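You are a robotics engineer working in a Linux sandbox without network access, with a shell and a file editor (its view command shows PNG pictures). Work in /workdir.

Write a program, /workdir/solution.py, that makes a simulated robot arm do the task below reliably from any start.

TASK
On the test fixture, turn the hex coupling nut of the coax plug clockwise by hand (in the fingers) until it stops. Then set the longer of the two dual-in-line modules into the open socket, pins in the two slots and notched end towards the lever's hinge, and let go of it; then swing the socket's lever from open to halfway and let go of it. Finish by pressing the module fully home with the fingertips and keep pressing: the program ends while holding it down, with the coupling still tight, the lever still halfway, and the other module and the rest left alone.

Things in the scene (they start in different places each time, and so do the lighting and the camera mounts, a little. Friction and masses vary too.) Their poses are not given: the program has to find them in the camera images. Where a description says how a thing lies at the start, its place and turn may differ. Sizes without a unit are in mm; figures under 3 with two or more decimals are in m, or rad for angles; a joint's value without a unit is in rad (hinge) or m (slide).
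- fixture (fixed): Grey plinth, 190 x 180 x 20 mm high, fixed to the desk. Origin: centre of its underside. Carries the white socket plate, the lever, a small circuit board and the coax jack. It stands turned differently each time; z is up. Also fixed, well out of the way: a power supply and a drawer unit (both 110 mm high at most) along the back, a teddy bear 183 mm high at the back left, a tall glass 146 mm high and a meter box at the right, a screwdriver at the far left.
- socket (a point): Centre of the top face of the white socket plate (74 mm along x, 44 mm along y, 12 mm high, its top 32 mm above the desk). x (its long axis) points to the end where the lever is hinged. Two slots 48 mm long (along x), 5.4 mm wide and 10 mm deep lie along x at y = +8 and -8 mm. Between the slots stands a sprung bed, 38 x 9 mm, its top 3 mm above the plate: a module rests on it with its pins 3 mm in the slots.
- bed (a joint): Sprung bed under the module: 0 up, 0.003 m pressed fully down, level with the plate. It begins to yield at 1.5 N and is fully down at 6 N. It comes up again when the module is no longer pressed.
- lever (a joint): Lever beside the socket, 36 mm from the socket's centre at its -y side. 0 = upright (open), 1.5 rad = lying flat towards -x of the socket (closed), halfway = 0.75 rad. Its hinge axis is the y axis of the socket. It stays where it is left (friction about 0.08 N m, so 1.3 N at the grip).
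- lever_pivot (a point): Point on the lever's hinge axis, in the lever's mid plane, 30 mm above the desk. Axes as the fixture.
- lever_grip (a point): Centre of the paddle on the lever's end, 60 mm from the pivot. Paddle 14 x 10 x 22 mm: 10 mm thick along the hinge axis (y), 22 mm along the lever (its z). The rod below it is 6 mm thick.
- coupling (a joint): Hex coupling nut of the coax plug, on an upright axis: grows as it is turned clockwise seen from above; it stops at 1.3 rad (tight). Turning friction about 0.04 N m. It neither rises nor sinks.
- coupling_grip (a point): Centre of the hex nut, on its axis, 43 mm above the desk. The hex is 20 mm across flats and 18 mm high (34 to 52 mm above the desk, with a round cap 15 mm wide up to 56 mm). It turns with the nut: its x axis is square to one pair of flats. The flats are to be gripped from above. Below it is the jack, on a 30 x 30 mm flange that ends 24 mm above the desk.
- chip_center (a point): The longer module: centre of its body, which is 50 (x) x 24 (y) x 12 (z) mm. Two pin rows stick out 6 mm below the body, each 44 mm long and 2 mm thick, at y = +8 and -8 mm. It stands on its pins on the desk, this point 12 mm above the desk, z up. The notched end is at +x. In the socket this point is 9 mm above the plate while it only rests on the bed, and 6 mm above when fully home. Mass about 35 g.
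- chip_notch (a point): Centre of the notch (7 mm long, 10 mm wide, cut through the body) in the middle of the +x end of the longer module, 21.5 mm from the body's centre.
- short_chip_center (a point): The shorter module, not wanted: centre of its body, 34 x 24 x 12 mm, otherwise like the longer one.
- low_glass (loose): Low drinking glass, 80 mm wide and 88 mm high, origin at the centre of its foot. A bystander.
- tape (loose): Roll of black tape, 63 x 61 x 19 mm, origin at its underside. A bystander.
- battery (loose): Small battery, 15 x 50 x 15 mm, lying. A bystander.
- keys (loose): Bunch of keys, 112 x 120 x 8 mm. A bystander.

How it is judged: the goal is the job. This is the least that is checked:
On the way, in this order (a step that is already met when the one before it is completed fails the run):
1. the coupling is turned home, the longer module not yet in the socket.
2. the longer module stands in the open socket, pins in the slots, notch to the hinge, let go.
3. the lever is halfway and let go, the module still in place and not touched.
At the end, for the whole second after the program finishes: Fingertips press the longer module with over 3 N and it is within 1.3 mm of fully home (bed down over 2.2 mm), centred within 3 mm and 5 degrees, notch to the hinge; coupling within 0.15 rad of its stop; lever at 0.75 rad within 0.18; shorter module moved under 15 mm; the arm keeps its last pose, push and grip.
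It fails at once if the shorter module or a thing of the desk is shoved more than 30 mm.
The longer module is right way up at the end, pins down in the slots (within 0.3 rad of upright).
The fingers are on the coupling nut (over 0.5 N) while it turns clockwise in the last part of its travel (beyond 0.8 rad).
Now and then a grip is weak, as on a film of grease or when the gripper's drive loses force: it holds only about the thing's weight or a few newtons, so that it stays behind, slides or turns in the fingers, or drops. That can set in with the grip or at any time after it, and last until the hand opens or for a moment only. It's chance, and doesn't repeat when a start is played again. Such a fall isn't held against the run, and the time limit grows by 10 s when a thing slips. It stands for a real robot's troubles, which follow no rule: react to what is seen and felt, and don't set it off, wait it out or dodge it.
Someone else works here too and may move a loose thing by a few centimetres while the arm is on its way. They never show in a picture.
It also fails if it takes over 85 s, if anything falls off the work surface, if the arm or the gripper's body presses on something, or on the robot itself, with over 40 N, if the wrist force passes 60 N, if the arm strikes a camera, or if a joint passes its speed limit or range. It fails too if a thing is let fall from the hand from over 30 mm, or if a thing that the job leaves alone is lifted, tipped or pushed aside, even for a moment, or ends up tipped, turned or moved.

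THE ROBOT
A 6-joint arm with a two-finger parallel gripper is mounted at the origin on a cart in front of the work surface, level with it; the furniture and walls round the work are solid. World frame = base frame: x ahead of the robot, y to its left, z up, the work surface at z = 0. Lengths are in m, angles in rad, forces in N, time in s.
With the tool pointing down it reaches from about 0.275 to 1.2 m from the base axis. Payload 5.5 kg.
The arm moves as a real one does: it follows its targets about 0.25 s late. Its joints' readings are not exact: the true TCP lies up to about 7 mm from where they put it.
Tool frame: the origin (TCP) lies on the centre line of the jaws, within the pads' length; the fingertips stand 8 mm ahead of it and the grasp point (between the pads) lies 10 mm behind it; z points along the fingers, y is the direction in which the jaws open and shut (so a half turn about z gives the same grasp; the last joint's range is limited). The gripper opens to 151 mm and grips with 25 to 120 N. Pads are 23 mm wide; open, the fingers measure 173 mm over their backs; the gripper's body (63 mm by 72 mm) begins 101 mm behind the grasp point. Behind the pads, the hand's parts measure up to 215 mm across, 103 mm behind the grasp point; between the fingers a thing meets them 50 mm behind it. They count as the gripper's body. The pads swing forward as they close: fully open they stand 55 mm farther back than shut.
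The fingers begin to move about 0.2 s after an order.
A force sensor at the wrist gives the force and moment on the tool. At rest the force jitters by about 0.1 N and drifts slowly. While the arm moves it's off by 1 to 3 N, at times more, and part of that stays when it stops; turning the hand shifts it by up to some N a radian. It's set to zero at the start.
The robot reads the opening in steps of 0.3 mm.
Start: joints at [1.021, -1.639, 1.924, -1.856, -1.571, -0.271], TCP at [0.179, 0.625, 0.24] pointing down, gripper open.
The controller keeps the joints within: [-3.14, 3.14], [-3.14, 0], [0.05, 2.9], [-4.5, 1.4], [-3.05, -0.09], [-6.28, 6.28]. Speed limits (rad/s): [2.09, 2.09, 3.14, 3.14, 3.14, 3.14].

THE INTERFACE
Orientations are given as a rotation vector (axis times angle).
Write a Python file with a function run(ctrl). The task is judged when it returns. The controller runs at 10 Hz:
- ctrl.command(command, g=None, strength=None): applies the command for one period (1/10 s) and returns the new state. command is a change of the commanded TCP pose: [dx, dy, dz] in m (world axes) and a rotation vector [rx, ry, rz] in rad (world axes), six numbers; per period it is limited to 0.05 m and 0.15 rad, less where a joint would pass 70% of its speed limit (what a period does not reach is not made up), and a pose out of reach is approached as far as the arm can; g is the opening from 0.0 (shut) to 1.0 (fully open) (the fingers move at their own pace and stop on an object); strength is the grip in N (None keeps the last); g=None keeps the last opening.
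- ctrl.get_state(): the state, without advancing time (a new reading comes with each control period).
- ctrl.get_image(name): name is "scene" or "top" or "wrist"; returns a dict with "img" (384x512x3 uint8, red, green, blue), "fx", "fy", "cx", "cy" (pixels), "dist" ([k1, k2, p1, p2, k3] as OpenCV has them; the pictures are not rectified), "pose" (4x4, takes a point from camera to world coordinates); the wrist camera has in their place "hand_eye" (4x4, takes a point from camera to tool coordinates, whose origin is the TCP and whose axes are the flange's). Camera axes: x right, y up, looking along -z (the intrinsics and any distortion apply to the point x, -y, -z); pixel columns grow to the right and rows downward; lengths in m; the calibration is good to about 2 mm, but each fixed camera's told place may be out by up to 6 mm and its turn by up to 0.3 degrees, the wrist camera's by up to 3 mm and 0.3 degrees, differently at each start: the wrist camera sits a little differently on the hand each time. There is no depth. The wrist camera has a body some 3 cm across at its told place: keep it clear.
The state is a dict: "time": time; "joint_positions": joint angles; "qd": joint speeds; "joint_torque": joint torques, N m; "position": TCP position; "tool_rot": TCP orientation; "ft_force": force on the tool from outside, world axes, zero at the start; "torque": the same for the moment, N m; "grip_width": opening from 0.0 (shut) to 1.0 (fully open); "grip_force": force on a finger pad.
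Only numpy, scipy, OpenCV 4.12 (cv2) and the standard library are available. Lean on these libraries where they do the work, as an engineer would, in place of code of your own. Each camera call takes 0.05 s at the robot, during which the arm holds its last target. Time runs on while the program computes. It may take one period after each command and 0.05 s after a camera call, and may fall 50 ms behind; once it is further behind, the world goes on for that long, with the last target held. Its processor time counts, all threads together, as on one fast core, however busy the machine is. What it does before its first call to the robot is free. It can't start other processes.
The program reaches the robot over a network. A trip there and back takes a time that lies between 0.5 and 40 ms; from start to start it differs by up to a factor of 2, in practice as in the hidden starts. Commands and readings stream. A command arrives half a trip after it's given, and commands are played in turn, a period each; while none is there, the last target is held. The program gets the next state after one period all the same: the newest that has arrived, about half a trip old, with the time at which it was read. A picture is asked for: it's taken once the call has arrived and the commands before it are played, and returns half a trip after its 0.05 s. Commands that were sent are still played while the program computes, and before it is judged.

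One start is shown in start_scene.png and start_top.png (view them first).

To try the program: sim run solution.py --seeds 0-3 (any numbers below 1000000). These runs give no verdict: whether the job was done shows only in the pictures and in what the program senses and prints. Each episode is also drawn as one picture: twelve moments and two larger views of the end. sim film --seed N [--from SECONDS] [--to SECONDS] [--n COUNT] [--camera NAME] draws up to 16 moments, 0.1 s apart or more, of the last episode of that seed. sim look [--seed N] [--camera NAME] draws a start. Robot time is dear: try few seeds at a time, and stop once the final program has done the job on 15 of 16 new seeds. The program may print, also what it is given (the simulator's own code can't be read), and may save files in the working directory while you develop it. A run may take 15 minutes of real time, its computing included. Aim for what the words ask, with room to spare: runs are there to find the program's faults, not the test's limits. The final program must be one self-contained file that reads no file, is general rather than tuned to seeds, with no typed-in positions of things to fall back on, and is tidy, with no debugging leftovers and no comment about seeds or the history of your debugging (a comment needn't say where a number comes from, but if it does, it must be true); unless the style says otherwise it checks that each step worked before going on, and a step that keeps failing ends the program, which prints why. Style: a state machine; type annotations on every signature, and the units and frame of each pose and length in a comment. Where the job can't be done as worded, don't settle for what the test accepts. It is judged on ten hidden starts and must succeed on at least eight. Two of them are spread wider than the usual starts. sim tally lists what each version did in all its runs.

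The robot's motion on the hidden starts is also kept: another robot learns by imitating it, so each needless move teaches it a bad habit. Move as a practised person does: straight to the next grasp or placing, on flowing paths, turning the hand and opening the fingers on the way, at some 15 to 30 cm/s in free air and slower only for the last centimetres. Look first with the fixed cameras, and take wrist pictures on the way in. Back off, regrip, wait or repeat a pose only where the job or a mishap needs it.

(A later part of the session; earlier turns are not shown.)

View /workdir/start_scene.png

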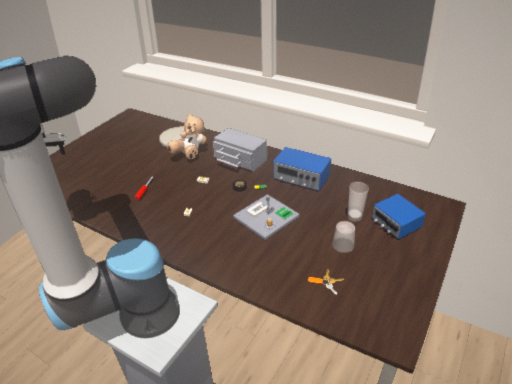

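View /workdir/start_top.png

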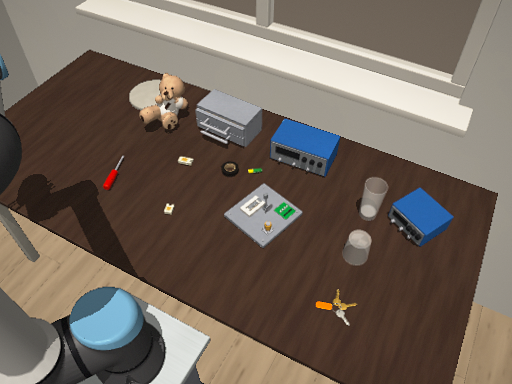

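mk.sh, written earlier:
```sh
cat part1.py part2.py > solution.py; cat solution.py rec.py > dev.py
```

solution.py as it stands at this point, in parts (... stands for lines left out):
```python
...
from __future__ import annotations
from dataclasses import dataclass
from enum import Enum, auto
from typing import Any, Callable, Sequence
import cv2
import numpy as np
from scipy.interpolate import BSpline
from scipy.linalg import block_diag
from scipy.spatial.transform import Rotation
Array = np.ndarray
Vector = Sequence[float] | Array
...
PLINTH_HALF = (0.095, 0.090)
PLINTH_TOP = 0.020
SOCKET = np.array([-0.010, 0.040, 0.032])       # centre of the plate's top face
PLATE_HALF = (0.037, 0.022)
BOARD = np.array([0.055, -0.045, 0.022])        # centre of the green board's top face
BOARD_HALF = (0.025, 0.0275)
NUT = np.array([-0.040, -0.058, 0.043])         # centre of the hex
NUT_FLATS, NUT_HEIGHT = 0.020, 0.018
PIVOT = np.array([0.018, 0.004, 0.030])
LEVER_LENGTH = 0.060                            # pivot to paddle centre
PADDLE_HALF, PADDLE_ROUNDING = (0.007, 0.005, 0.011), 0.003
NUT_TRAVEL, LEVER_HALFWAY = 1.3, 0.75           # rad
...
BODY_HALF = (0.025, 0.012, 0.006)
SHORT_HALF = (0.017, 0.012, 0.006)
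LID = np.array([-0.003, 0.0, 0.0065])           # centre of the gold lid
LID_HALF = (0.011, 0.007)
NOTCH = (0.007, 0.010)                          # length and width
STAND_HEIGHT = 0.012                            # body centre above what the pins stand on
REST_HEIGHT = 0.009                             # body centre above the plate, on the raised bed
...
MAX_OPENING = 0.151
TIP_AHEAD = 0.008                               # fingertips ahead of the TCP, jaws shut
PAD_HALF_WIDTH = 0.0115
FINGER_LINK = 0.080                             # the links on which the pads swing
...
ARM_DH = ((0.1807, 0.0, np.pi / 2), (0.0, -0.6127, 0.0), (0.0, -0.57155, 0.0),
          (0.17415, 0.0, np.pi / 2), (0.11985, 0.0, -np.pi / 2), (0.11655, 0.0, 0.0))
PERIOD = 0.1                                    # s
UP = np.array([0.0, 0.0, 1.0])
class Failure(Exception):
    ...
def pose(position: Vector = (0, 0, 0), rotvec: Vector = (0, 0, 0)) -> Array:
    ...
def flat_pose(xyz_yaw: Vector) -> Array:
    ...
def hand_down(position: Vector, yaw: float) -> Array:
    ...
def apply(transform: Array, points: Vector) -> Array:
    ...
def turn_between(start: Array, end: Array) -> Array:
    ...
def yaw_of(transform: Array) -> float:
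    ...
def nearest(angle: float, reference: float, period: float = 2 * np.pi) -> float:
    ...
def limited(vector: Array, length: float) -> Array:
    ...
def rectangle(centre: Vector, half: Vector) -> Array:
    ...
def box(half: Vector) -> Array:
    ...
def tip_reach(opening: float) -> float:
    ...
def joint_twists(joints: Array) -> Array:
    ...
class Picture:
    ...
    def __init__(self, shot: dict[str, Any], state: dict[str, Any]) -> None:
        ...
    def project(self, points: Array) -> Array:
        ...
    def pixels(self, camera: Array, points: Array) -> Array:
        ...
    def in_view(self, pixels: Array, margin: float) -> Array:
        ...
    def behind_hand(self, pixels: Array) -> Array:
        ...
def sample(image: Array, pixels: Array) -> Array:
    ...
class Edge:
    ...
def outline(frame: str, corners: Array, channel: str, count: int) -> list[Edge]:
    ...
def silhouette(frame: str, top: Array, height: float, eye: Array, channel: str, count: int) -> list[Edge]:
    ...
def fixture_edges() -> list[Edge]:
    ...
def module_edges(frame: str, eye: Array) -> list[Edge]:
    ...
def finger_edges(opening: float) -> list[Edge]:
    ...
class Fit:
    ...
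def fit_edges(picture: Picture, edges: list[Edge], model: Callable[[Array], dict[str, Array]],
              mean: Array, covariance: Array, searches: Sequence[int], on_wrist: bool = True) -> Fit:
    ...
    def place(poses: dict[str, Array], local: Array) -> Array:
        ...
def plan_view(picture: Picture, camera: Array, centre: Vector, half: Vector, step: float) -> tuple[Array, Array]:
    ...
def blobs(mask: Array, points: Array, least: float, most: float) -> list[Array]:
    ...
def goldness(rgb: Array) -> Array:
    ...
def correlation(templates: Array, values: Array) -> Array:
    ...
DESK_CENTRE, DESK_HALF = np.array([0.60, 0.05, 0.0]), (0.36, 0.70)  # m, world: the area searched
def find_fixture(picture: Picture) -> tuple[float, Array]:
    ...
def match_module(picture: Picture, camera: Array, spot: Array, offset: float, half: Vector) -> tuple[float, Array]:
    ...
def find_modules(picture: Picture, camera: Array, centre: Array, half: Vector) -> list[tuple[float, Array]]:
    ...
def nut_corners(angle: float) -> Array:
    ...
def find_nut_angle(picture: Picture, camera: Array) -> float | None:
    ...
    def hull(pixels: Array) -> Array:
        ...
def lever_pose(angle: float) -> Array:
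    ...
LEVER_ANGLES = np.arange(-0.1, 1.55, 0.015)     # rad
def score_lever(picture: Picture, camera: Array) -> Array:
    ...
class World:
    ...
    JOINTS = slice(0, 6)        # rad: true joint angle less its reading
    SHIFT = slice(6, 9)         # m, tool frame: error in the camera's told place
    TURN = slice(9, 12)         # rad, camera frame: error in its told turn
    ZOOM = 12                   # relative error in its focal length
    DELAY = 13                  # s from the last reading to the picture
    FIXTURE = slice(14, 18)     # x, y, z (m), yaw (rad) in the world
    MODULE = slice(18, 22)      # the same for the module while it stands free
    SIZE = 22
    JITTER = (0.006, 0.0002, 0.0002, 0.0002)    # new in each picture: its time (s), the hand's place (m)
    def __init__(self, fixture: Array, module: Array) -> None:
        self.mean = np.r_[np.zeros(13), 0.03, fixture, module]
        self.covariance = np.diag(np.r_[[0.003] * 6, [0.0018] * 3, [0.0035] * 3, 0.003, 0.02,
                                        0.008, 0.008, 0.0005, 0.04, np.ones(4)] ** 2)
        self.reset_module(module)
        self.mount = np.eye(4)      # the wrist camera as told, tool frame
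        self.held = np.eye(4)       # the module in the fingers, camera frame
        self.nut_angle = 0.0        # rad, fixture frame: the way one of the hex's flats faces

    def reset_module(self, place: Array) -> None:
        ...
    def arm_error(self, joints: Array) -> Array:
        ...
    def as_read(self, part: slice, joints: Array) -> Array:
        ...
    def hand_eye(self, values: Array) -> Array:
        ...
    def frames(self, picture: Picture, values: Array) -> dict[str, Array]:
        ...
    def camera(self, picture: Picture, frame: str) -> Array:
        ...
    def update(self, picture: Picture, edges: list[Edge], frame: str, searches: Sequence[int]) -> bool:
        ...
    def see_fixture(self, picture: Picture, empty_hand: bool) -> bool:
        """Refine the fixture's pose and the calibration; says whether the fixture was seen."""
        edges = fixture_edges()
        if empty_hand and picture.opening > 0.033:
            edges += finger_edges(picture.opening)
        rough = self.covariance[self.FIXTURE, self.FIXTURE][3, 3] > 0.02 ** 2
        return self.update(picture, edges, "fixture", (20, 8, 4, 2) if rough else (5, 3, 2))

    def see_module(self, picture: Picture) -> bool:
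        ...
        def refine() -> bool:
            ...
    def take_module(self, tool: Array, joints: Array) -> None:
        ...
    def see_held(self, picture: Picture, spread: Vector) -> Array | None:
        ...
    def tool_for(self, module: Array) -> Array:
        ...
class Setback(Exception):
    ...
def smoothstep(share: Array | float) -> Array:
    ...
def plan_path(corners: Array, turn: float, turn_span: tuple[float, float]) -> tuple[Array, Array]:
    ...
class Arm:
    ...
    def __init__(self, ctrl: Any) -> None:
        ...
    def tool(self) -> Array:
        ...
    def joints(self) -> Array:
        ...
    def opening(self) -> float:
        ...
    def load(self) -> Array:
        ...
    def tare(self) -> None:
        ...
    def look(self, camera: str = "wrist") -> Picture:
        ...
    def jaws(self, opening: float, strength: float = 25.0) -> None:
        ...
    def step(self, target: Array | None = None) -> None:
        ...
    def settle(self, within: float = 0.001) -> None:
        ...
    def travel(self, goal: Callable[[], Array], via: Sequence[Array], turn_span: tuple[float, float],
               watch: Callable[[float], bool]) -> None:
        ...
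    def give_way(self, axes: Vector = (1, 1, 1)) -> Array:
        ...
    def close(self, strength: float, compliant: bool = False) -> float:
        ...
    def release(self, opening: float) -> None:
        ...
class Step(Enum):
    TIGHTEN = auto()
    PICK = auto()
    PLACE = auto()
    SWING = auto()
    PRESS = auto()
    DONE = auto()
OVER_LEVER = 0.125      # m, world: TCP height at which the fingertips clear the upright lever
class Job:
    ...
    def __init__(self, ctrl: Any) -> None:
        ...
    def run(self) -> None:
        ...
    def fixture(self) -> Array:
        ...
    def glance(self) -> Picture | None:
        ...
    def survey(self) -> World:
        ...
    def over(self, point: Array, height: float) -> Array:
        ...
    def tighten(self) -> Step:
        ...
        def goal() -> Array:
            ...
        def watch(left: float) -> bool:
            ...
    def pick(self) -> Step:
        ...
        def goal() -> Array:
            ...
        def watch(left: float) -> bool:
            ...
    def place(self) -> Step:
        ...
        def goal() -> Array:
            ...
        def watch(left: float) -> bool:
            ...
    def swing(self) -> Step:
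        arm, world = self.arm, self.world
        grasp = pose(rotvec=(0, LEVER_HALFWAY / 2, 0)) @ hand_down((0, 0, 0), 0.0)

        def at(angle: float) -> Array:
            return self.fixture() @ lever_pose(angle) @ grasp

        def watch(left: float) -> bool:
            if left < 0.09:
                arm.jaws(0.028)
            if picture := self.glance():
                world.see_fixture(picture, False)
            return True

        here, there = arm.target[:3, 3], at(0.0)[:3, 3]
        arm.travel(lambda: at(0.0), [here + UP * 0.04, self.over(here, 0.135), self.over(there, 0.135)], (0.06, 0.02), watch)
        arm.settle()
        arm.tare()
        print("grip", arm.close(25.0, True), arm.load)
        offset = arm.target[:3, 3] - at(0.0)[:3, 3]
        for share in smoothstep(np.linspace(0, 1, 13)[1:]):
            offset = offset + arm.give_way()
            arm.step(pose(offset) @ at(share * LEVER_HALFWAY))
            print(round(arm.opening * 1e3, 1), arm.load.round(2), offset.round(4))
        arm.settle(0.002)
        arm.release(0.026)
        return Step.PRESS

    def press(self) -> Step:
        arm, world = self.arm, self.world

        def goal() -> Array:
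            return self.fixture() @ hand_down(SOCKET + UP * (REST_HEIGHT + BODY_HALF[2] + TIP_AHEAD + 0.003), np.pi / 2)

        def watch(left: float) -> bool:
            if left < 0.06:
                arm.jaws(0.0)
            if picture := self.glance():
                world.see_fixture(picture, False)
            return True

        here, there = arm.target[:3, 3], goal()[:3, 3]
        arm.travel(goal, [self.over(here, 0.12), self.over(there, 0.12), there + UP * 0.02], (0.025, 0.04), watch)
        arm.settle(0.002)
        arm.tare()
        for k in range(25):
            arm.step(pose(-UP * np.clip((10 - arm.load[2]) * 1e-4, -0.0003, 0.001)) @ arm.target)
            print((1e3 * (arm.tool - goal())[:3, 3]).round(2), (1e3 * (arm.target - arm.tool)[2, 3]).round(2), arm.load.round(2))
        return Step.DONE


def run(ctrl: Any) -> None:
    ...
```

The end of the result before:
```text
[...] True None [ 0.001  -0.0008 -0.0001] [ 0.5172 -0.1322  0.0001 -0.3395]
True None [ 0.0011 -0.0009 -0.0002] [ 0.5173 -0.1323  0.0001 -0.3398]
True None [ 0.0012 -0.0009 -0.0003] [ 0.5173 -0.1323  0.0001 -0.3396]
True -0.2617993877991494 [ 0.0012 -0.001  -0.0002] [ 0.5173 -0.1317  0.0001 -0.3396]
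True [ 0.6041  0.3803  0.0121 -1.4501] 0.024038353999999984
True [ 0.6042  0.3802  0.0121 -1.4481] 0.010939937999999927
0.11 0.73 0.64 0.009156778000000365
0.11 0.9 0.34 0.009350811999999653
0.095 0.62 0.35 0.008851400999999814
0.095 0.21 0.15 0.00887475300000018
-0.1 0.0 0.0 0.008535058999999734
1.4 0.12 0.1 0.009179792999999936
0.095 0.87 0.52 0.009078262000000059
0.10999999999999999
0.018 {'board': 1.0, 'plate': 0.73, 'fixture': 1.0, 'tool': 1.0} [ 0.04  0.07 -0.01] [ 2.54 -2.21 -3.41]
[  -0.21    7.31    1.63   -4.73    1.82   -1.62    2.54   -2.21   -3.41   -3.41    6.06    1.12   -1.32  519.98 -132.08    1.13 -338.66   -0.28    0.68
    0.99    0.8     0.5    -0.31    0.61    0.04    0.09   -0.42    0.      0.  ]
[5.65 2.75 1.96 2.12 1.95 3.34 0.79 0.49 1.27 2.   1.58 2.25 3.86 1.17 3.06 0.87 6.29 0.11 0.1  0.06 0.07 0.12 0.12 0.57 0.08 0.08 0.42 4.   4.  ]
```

```bash
cd /workdir; python3 - <<'E'
s=open('part2.py').read()
s=s.replace("""the way one of the hex's flats faces
""","""the way one of the hex's flats faces
        self.lever_scores = np.zeros(len(LEVER_ANGLES))     # summed over the pictures since it last moved
""")
s=s.replace("""        return self.update(picture, edges, "fixture", (20, 8, 4, 2) if rough else (5, 3, 2))
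""","""        if not self.update(picture, edges, "fixture", (20, 8, 4, 2) if rough else (5, 3, 2)):
            return False
        self.lever_scores += score_lever(picture, self.camera(picture, "fixture")) ** 3
        return True

    def lever_angle(self) -> float | None:
        \"\"\"The lever's angle (rad), or None if it has not been seen well since it last moved.\"\"\"
        return float(LEVER_ANGLES[self.lever_scores.argmax()]) if self.lever_scores.max() > 0.5 ** 3 else None
""")
s=s.replace("at(0.0)","at(begin)").replace("at(share * LEVER_HALFWAY)","at(begin + share * (LEVER_HALFWAY - begin))").replace("        grasp = pose(rotvec=(0, LEVER_HALFWAY / 2, 0))","        begin = world.lever_angle()\n        print('lever', begin)\n        grasp = pose(rotvec=(0, (begin + LEVER_HALFWAY) / 2, 0))")
s=s.replace("        arm.release(0.026)\n","        arm.release(0.026)\n        world.lever_scores[:] = 0\n").replace("        return Step.DONE\n","        print(world.lever_angle())\n        return Step.DONE\n")
open('part2.py','w').write(s)
E
sh mk.sh; sim run dev.py --seeds 0
```

```text
seed 0: ran (29.14 s, 0.05 s of it while the program computed)
  peaks (forces smoothed over 0.04 s; joint_speed as a share of its limit): {'wrist_N': 51.92, 'joint_speed': 0.42}
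  printed:
    0.8806021071837421 [ 0.5203 -0.1338  0.     -0.3142] [(0.9304813115488988, array([ 0.612 ,  0.3809,  0.012 , -1.4661])), (0.5397184468848353, array([0.6055, 0.3745, 0.012 , 2.0944]))]
      0.0 s  TIGHTEN
    0.18750903897881013 None [ 0.4825 -0.0478  0.1829] 0.030039487509682206
    0.1081385912459839 None [ 0.3772 -0.1098  0.2651] 0.029013488161600844
    0.06458207123214518 -0.20943951023931956 [ 0.3484 -0.0684  0.078 ] 0.020333465777313472
    0.023583527127461583 -0.23561944901923448 [ 0.3379 -0.087  -0.0683] 0.019807467097119138
    grip 0.01871779177718833 [-5.3286  3.681  10.9802  1.4799  2.0273 -0.0426]
    0.001 18.7 24.3 [-4.26  2.48  8.44  1.12  1.55  0.  ] [-0.15  0.12  0.15]
    0.02 18.7 24.5 [-1.25  1.05  4.13  0.45  0.65  0.04] [-0.22  0.14  0.21]
    0.061 18.7 24.8 [ 1.22 -1.   -1.12 -0.21 -0.32  0.04] [-0.15  0.09  0.24]
    0.116 18.7 25.1 [ 3.1  -2.53 -4.87 -0.73 -1.07  0.04] [-0.1   0.04  0.18]
    0.178 18.7 25.2 [ 4.67 -2.89 -5.9  -1.   -1.47  0.04] [-0.04 -0.01  0.07]
    0.245 18.7 25.2 [ 3.7  -1.79 -6.47 -0.96 -1.45  0.04] [ 0.06 -0.07 -0.01]
    0.313 18.7 25.4 [ 2.31 -2.   -4.2  -0.64 -1.03  0.04] [ 0.1  -0.09 -0.09]
    0.382 18.7 25.9 [ 0.14 -1.2  -1.77 -0.19 -0.39  0.05] [ 0.11 -0.1  -0.13]
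    0.452 18.7 26.3 [-0.76  0.16  1.43  0.29  0.24  0.04] [ 0.09 -0.11 -0.11]
    0.521 18.7 26.6 [-2.45  0.97  3.74  0.63  0.71  0.05] [ 0.08 -0.1  -0.08]
    0.591 18.7 26.7 [-3.3   1.03  4.58  0.85  0.96  0.03] [ 0.04 -0.08 -0.02]
    0.661 18.7 26.7 [-1.37  1.96  4.76  0.91  0.95  0.03] [-0.02 -0.06  0.04]
    0.731 18.7 26.6 [-1.94  1.32  3.23  0.79  0.72  0.04] [-0.03 -0.05  0.09]
    0.801 18.7 26.3 [-0.75  1.43  2.76  0.62  0.35  0.04] [-0.03 -0.08  0.12]
    0.86 18.7 26.1 [-0.02  0.35  0.37  0.38 -0.03  0.04] [-0.03 -0.07  0.11]
    0.907 18.7 25.9 [ 0.55 -0.11 -1.07  0.19 -0.34  0.05] [-0.   -0.11  0.11]
    0.945 18.7 25.8 [ 1.53  0.46 -1.09  0.08 -0.54  0.04] [ 0.   -0.12  0.11]
    0.98 18.7 25.8 [ 1.56  0.13 -2.88  0.04 -0.64  0.04] [ 0.   -0.11  0.08]
    1.012 18.7 25.7 [ 2.01 -0.45 -2.65  0.03 -0.66  0.03] [ 0.02 -0.13  0.05]
    1.043 18.7 25.8 [ 1.55 -0.24 -2.56  0.08 -0.6   0.04] [ 0.05 -0.15  0.04]
    1.073 18.7 25.9 [ 1.57  0.32 -1.78  0.21 -0.45  0.26] [ 0.06 -0.12  0.  ]
      7.9 s  PICK
    0.1242734592191381 True [ 0.6054  0.3836  0.0121 -1.4487]
    0.07738590056304387 True [ 0.6052  0.3829  0.0121 -1.4462]
    0.034674662709905574 True [ 0.6053  0.3812  0.0122 -1.4467]
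    0.009053658856976924 True [ 0.6056  0.3812  0.0124 -1.4465]
    grip 0.04861038461538461 [-0.472   0.2977  3.9574  0.0334  0.1496  0.0092]
    [ 0.0006  0.      0.     -0.      0.0001  0.002 ] [[ 0.002   1.      0.0006 -0.0002]
     [ 1.     -0.002  -0.      0.0006]
     [-0.      0.0007 -1.     -0.0007]
     [ 0.      0.      0.      1.    ]]
     12.7 s  PLACE
    0.06364329559154477 False [ 0.2791 -0.3395 -0.1052] [-0.0004 -0.0001 -0.0004 -0.0051 -0.0001 -0.0018]
    0.030715802352893735 True [ 0.2654 -0.3419 -0.1704] [ 0.     -0.      0.0005 -0.0068  0.      0.0009]
    0.008981467392351727 True [ 0.3249 -0.4745 -0.3838] [-0.0001 -0.     -0.0006 -0.0096 -0.     -0.002 ]
    [-0.09  0.05  0.7 ] [ 0.44  0.07  0.11  0.01 -0.   -0.  ]
    [-0.05  0.05  0.04] [ 0.59 -0.19 -0.17  0.   -0.01 -0.  ]
    [-0.03  0.01 -0.71] [ 0.31 -0.41  0.17  0.    0.01  0.  ]
    [-0.02  0.04 -1.59] [-0.28 -0.57  0.3  -0.    0.    0.01]
    [-0.04  0.04 -2.54] [ 0.37 -0.15  0.05 -0.   -0.   -0.  ]
    [-0.03  0.04 -3.49] [ 0.2  -0.32 -0.2   0.01 -0.   -0.  ]
    [-0.03  0.04 -4.49] [-0.14  0.15 -0.14  0.01  0.    0.  ]
    [-0.06  0.06 -5.5 ] [ 0.28 -0.23 -0.43 -0.01 -0.01  0.01]
    [-0.    0.02 -6.44] [ 0.42 -0.28  1.85  0.08  0.15  0.  ]
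    [ 0.08 -0.03 -7.35] [-0.3  -0.36  3.15  0.14  0.27  0.01]
     17.3 s  SWING
    lever 0.07999999999999999
    grip 0.008381100795755969 [-0.1922  0.8169  5.0311  0.609   0.847  -0.1095]
    8.4 [-0.01  0.68  4.92  0.59  0.76 -0.11] [0.     0.     0.0001]
    8.4 [ 1.3   0.87  4.45  0.71  0.37 -0.18] [0.     0.     0.0002]
    8.4 [ 0.8   0.69  4.43  0.79  0.47 -0.18] [0.     0.     0.0003]
    8.4 [ 0.88  1.36  6.34  0.97  0.85 -0.17] [0.0001 0.0001 0.0003]
    8.4 [ 0.69  1.67  8.88  1.2   1.42 -0.15] [0.0001 0.0001 0.0004]
    8.4 [-1.99  2.63 12.92  1.54  2.16 -0.12] [0.0001 0.0001 0.0006]
    8.4 [-4.61  3.63 14.89  1.92  3.04 -0.07] [0.     0.0001 0.0008]
    8.4 [-7.05  4.82 16.74  2.22  3.74 -0.01] [-0.      0.0002  0.0011]
    8.4 [-7.99  5.82 16.69  2.25  3.96  0.06] [-0.0002  0.0003  0.0014]
    8.4 [-5.07  4.4  12.1   1.62  3.01  0.09] [-0.0003  0.0004  0.0017]
    8.4 [ 3.32 -1.63 -1.3   0.12  0.57  0.01] [-0.0004  0.0005  0.0019]
    8.1 [ 17.23  -7.43 -21.4   -2.03  -3.1   -0.2 ] [-0.0004  0.0005  0.0019]
     22.5 s  PRESS
    [-0.08  0.06  0.78] -1.71 [ 0.47 -0.07 -0.26 -0.   -0.01  0.  ]
    [-0.04  0.04  0.15] -2.08 [ 0.58 -0.24  0.05 -0.    0.    0.  ]
    [-0.04  0.05 -0.6 ] -2.33 [ 0.35 -0.36  0.3  -0.   -0.    0.01]
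    [-0.    0.03 -1.45] -2.44 [-0.36  0.02  2.01  0.07  0.17  0.01]
    [ 0.01  0.01 -2.34] -2.35 [-0.64  0.16  3.    0.15  0.33  0.  ]
    [ 0.06 -0.01 -3.17] -2.22 [-0.82  0.42  4.3   0.23  0.48  0.01]
    [ 0.1  -0.03 -3.95] -2.01 [-1.2   0.56  5.7   0.3   0.59  0.01]
    [ 0.39 -0.18 -4.36] -2.02 [-2.49  1.24 15.55  0.65  1.33  0.01]
    [ 0.84 -0.45 -4.47] -1.61 [-4.96  2.21 23.69  1.05  2.12  0.01]
    [ 1.12 -0.59 -4.49] -1.29 [-5.57  2.47 26.12  1.16  2.35  0.02]
    [ 1.15 -0.61 -4.49] -0.99 [-5.21  2.24 25.    1.1   2.23  0.02]
    [ 1.14 -0.59 -4.44] -0.75 [-3.21  1.47 20.31  0.67  1.4   0.01]
    [ 1.06 -0.54 -4.4 ] -0.49 [-0.19 -0.28 13.71  0.09  0.18  0.01]
    [ 0.94 -0.51 -4.36] -0.22 [ 2.19 -1.4   7.59 -0.39 -0.79  0.01]
    [ 0.75 -0.38 -4.3 ] -0.53 [ 1.51 -1.31  5.52 -0.3  -0.6   0.01]
    [ 0.62 -0.32 -4.29] -0.98 [ 1.65 -1.15  5.42 -0.32 -0.61  0.01]
    [ 0.67 -0.35 -4.32] -1.41 [ 1.09 -0.99  7.6  -0.14 -0.32  0.01]
    [ 0.73 -0.38 -4.41] -1.56 [-2.5   0.97 15.9   0.59  1.16  0.02]
    [ 0.88 -0.44 -4.44] -1.23 [-4.54  1.99 21.37  0.95  1.95  0.02]
    [ 0.96 -0.49 -4.46] -0.91 [-4.27  2.12 21.84  0.97  1.98  0.01]
    [ 0.97 -0.5  -4.4 ] -0.67 [-3.22  1.48 18.74  0.73  1.51  0.01]
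    [ 0.9  -0.49 -4.36] -0.4 [-0.62  0.26 13.03  0.22  0.46  0.01]
    [ 0.82 -0.43 -4.33] -0.13 [ 2.19 -1.18  6.53 -0.35 -0.69  0.  ]
    [ 0.66 -0.34 -4.26] -0.56 [ 1.76 -0.93  5.2  -0.3  -0.59  0.01]
    [ 0.61 -0.33 -4.21] -1.09 [ 1.75 -1.09  5.18 -0.3  -0.6   0.01]
    0.06499999999999997
    data/r_446533.pkl
seed 0 drawn, picture: /workdir/pics/film_3_0.png
1 run
```

```bash
cd /workdir; cat > sheet.py <<'E'
import sys,pickle,cv2,numpy as np
log=pickle.load(open(sys.argv[1],'rb'));ims=[];t=0
t0,t1=(float(x) for x in sys.argv[2:4]) if len(sys.argv)>3 else (0,999)
for e in log:
    if e[0]!='i': t=e[1]['time'];z=e[1]['position'][2]
    elif e[2]=='wrist' and t0<=t<=t1:
        im=e[1]['img'][40:300,110:450,::-1].copy();cv2.putText(im,'%.1f z%.0f'%(t,z*1e3),(4,16),0,.55,(0,255,255),2);ims.append(im)
while len(ims)%6: ims.append(ims[0]*0)
cv2.imwrite('v.png',np.vstack([np.hstack(ims[i:i+6]) for i in range(0,len(ims),6)]))
E
python3 sheet.py data/r_446533.pkl
```

View /workdir/v.png

View /workdir/pics/film_3_0.png

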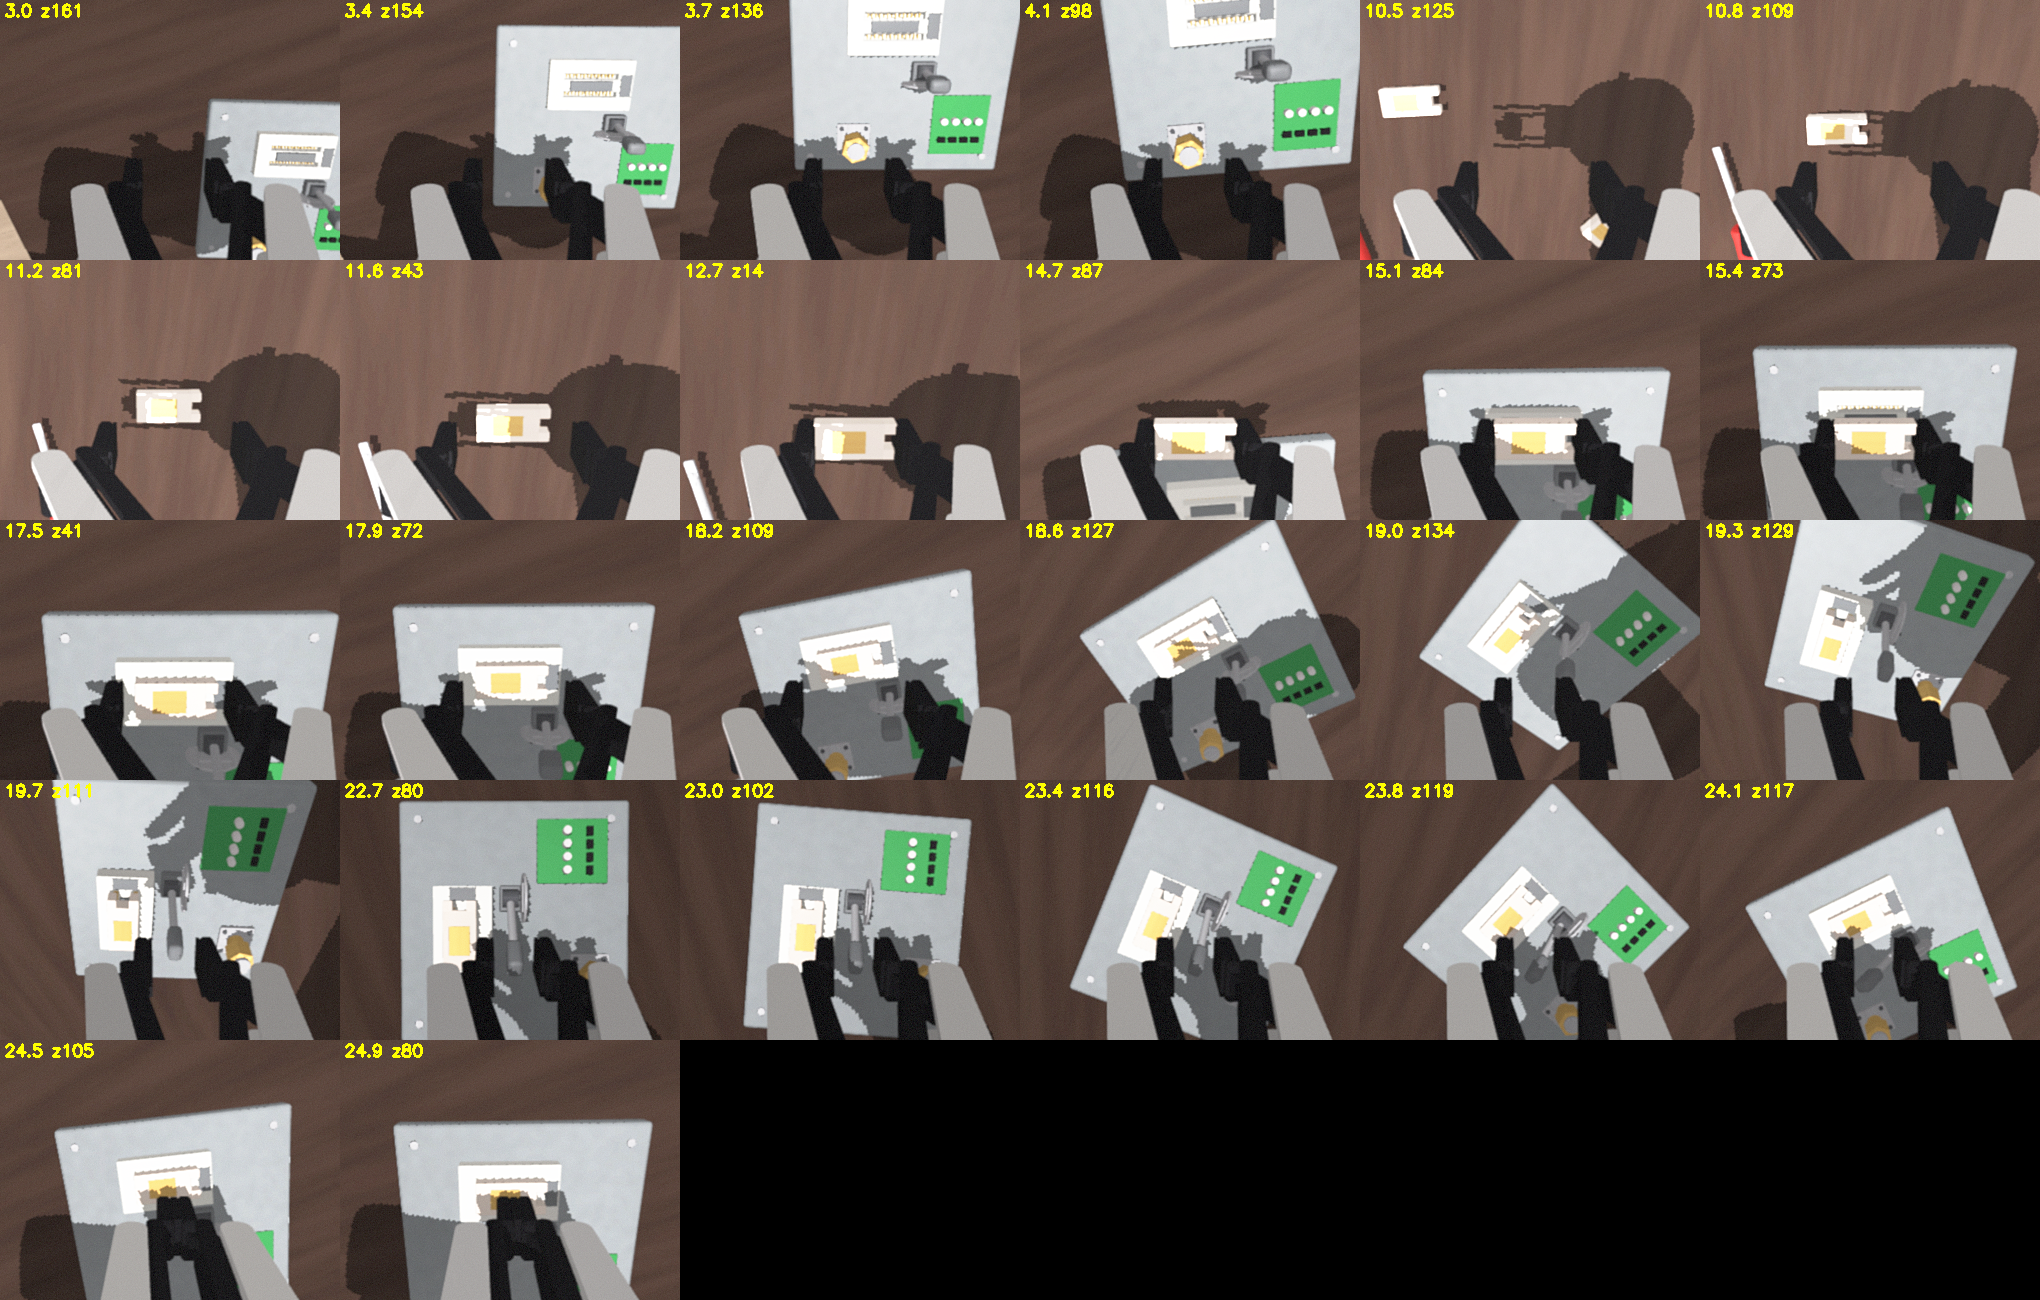

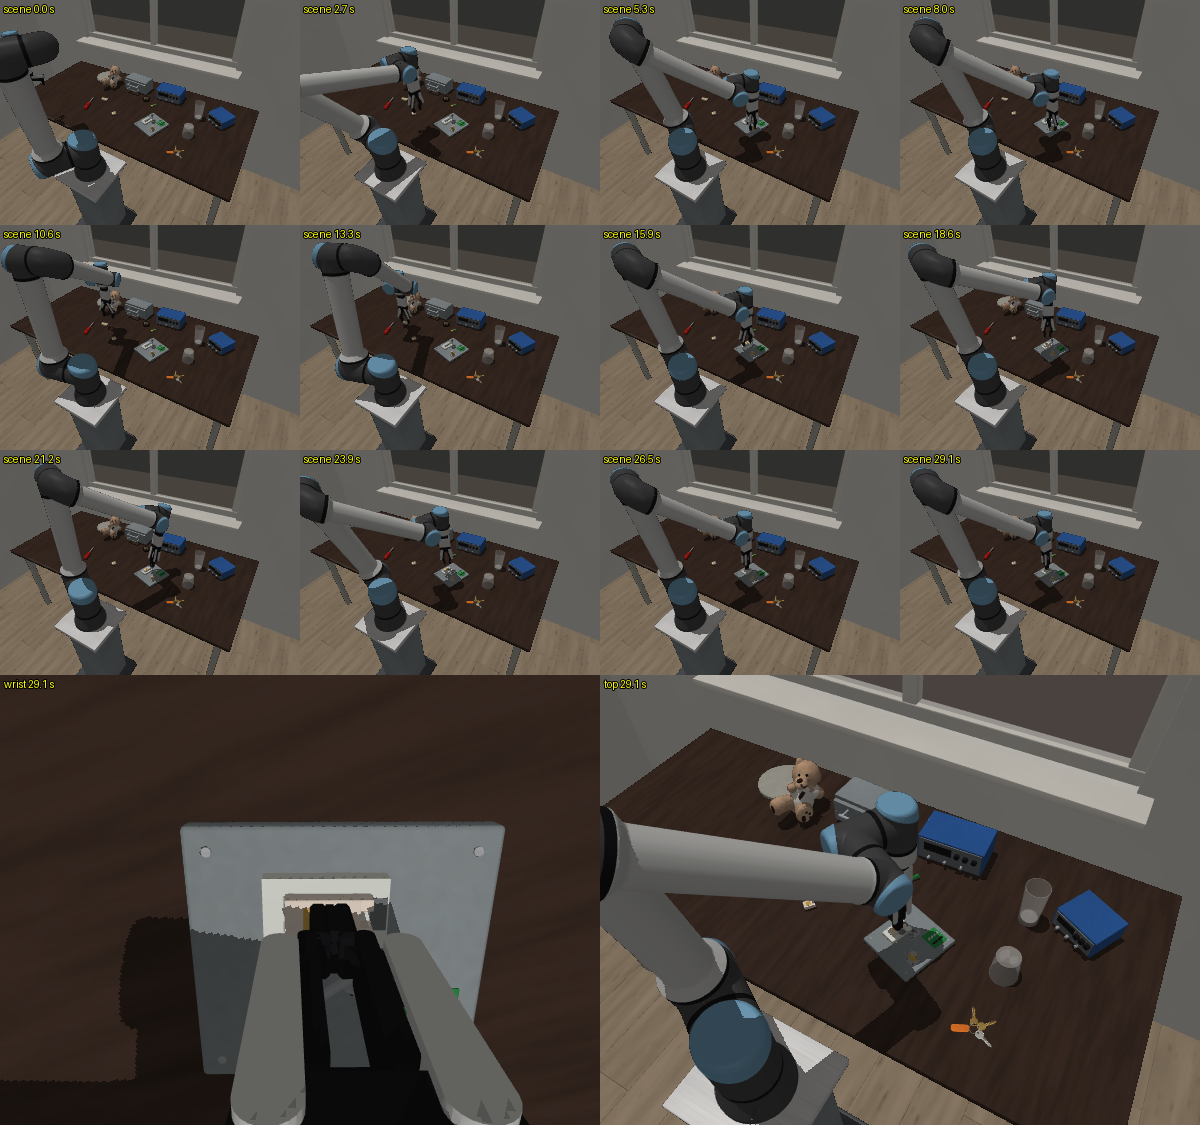

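```bash
cd /workdir; for i in $(seq 4 27); do sim look --seed $i --camera top; done | awk '{print $2}' > l.txt; python3 -c "
import cv2,numpy as np
a=[cv2.imread(l.strip())[70:300,80:420] for l in open('l.txt')]
cv2.imwrite('v.png',np.vstack([np.hstack(a[i:i+6]) for i in range(0,24,6)]))"
```

View /workdir/v.png

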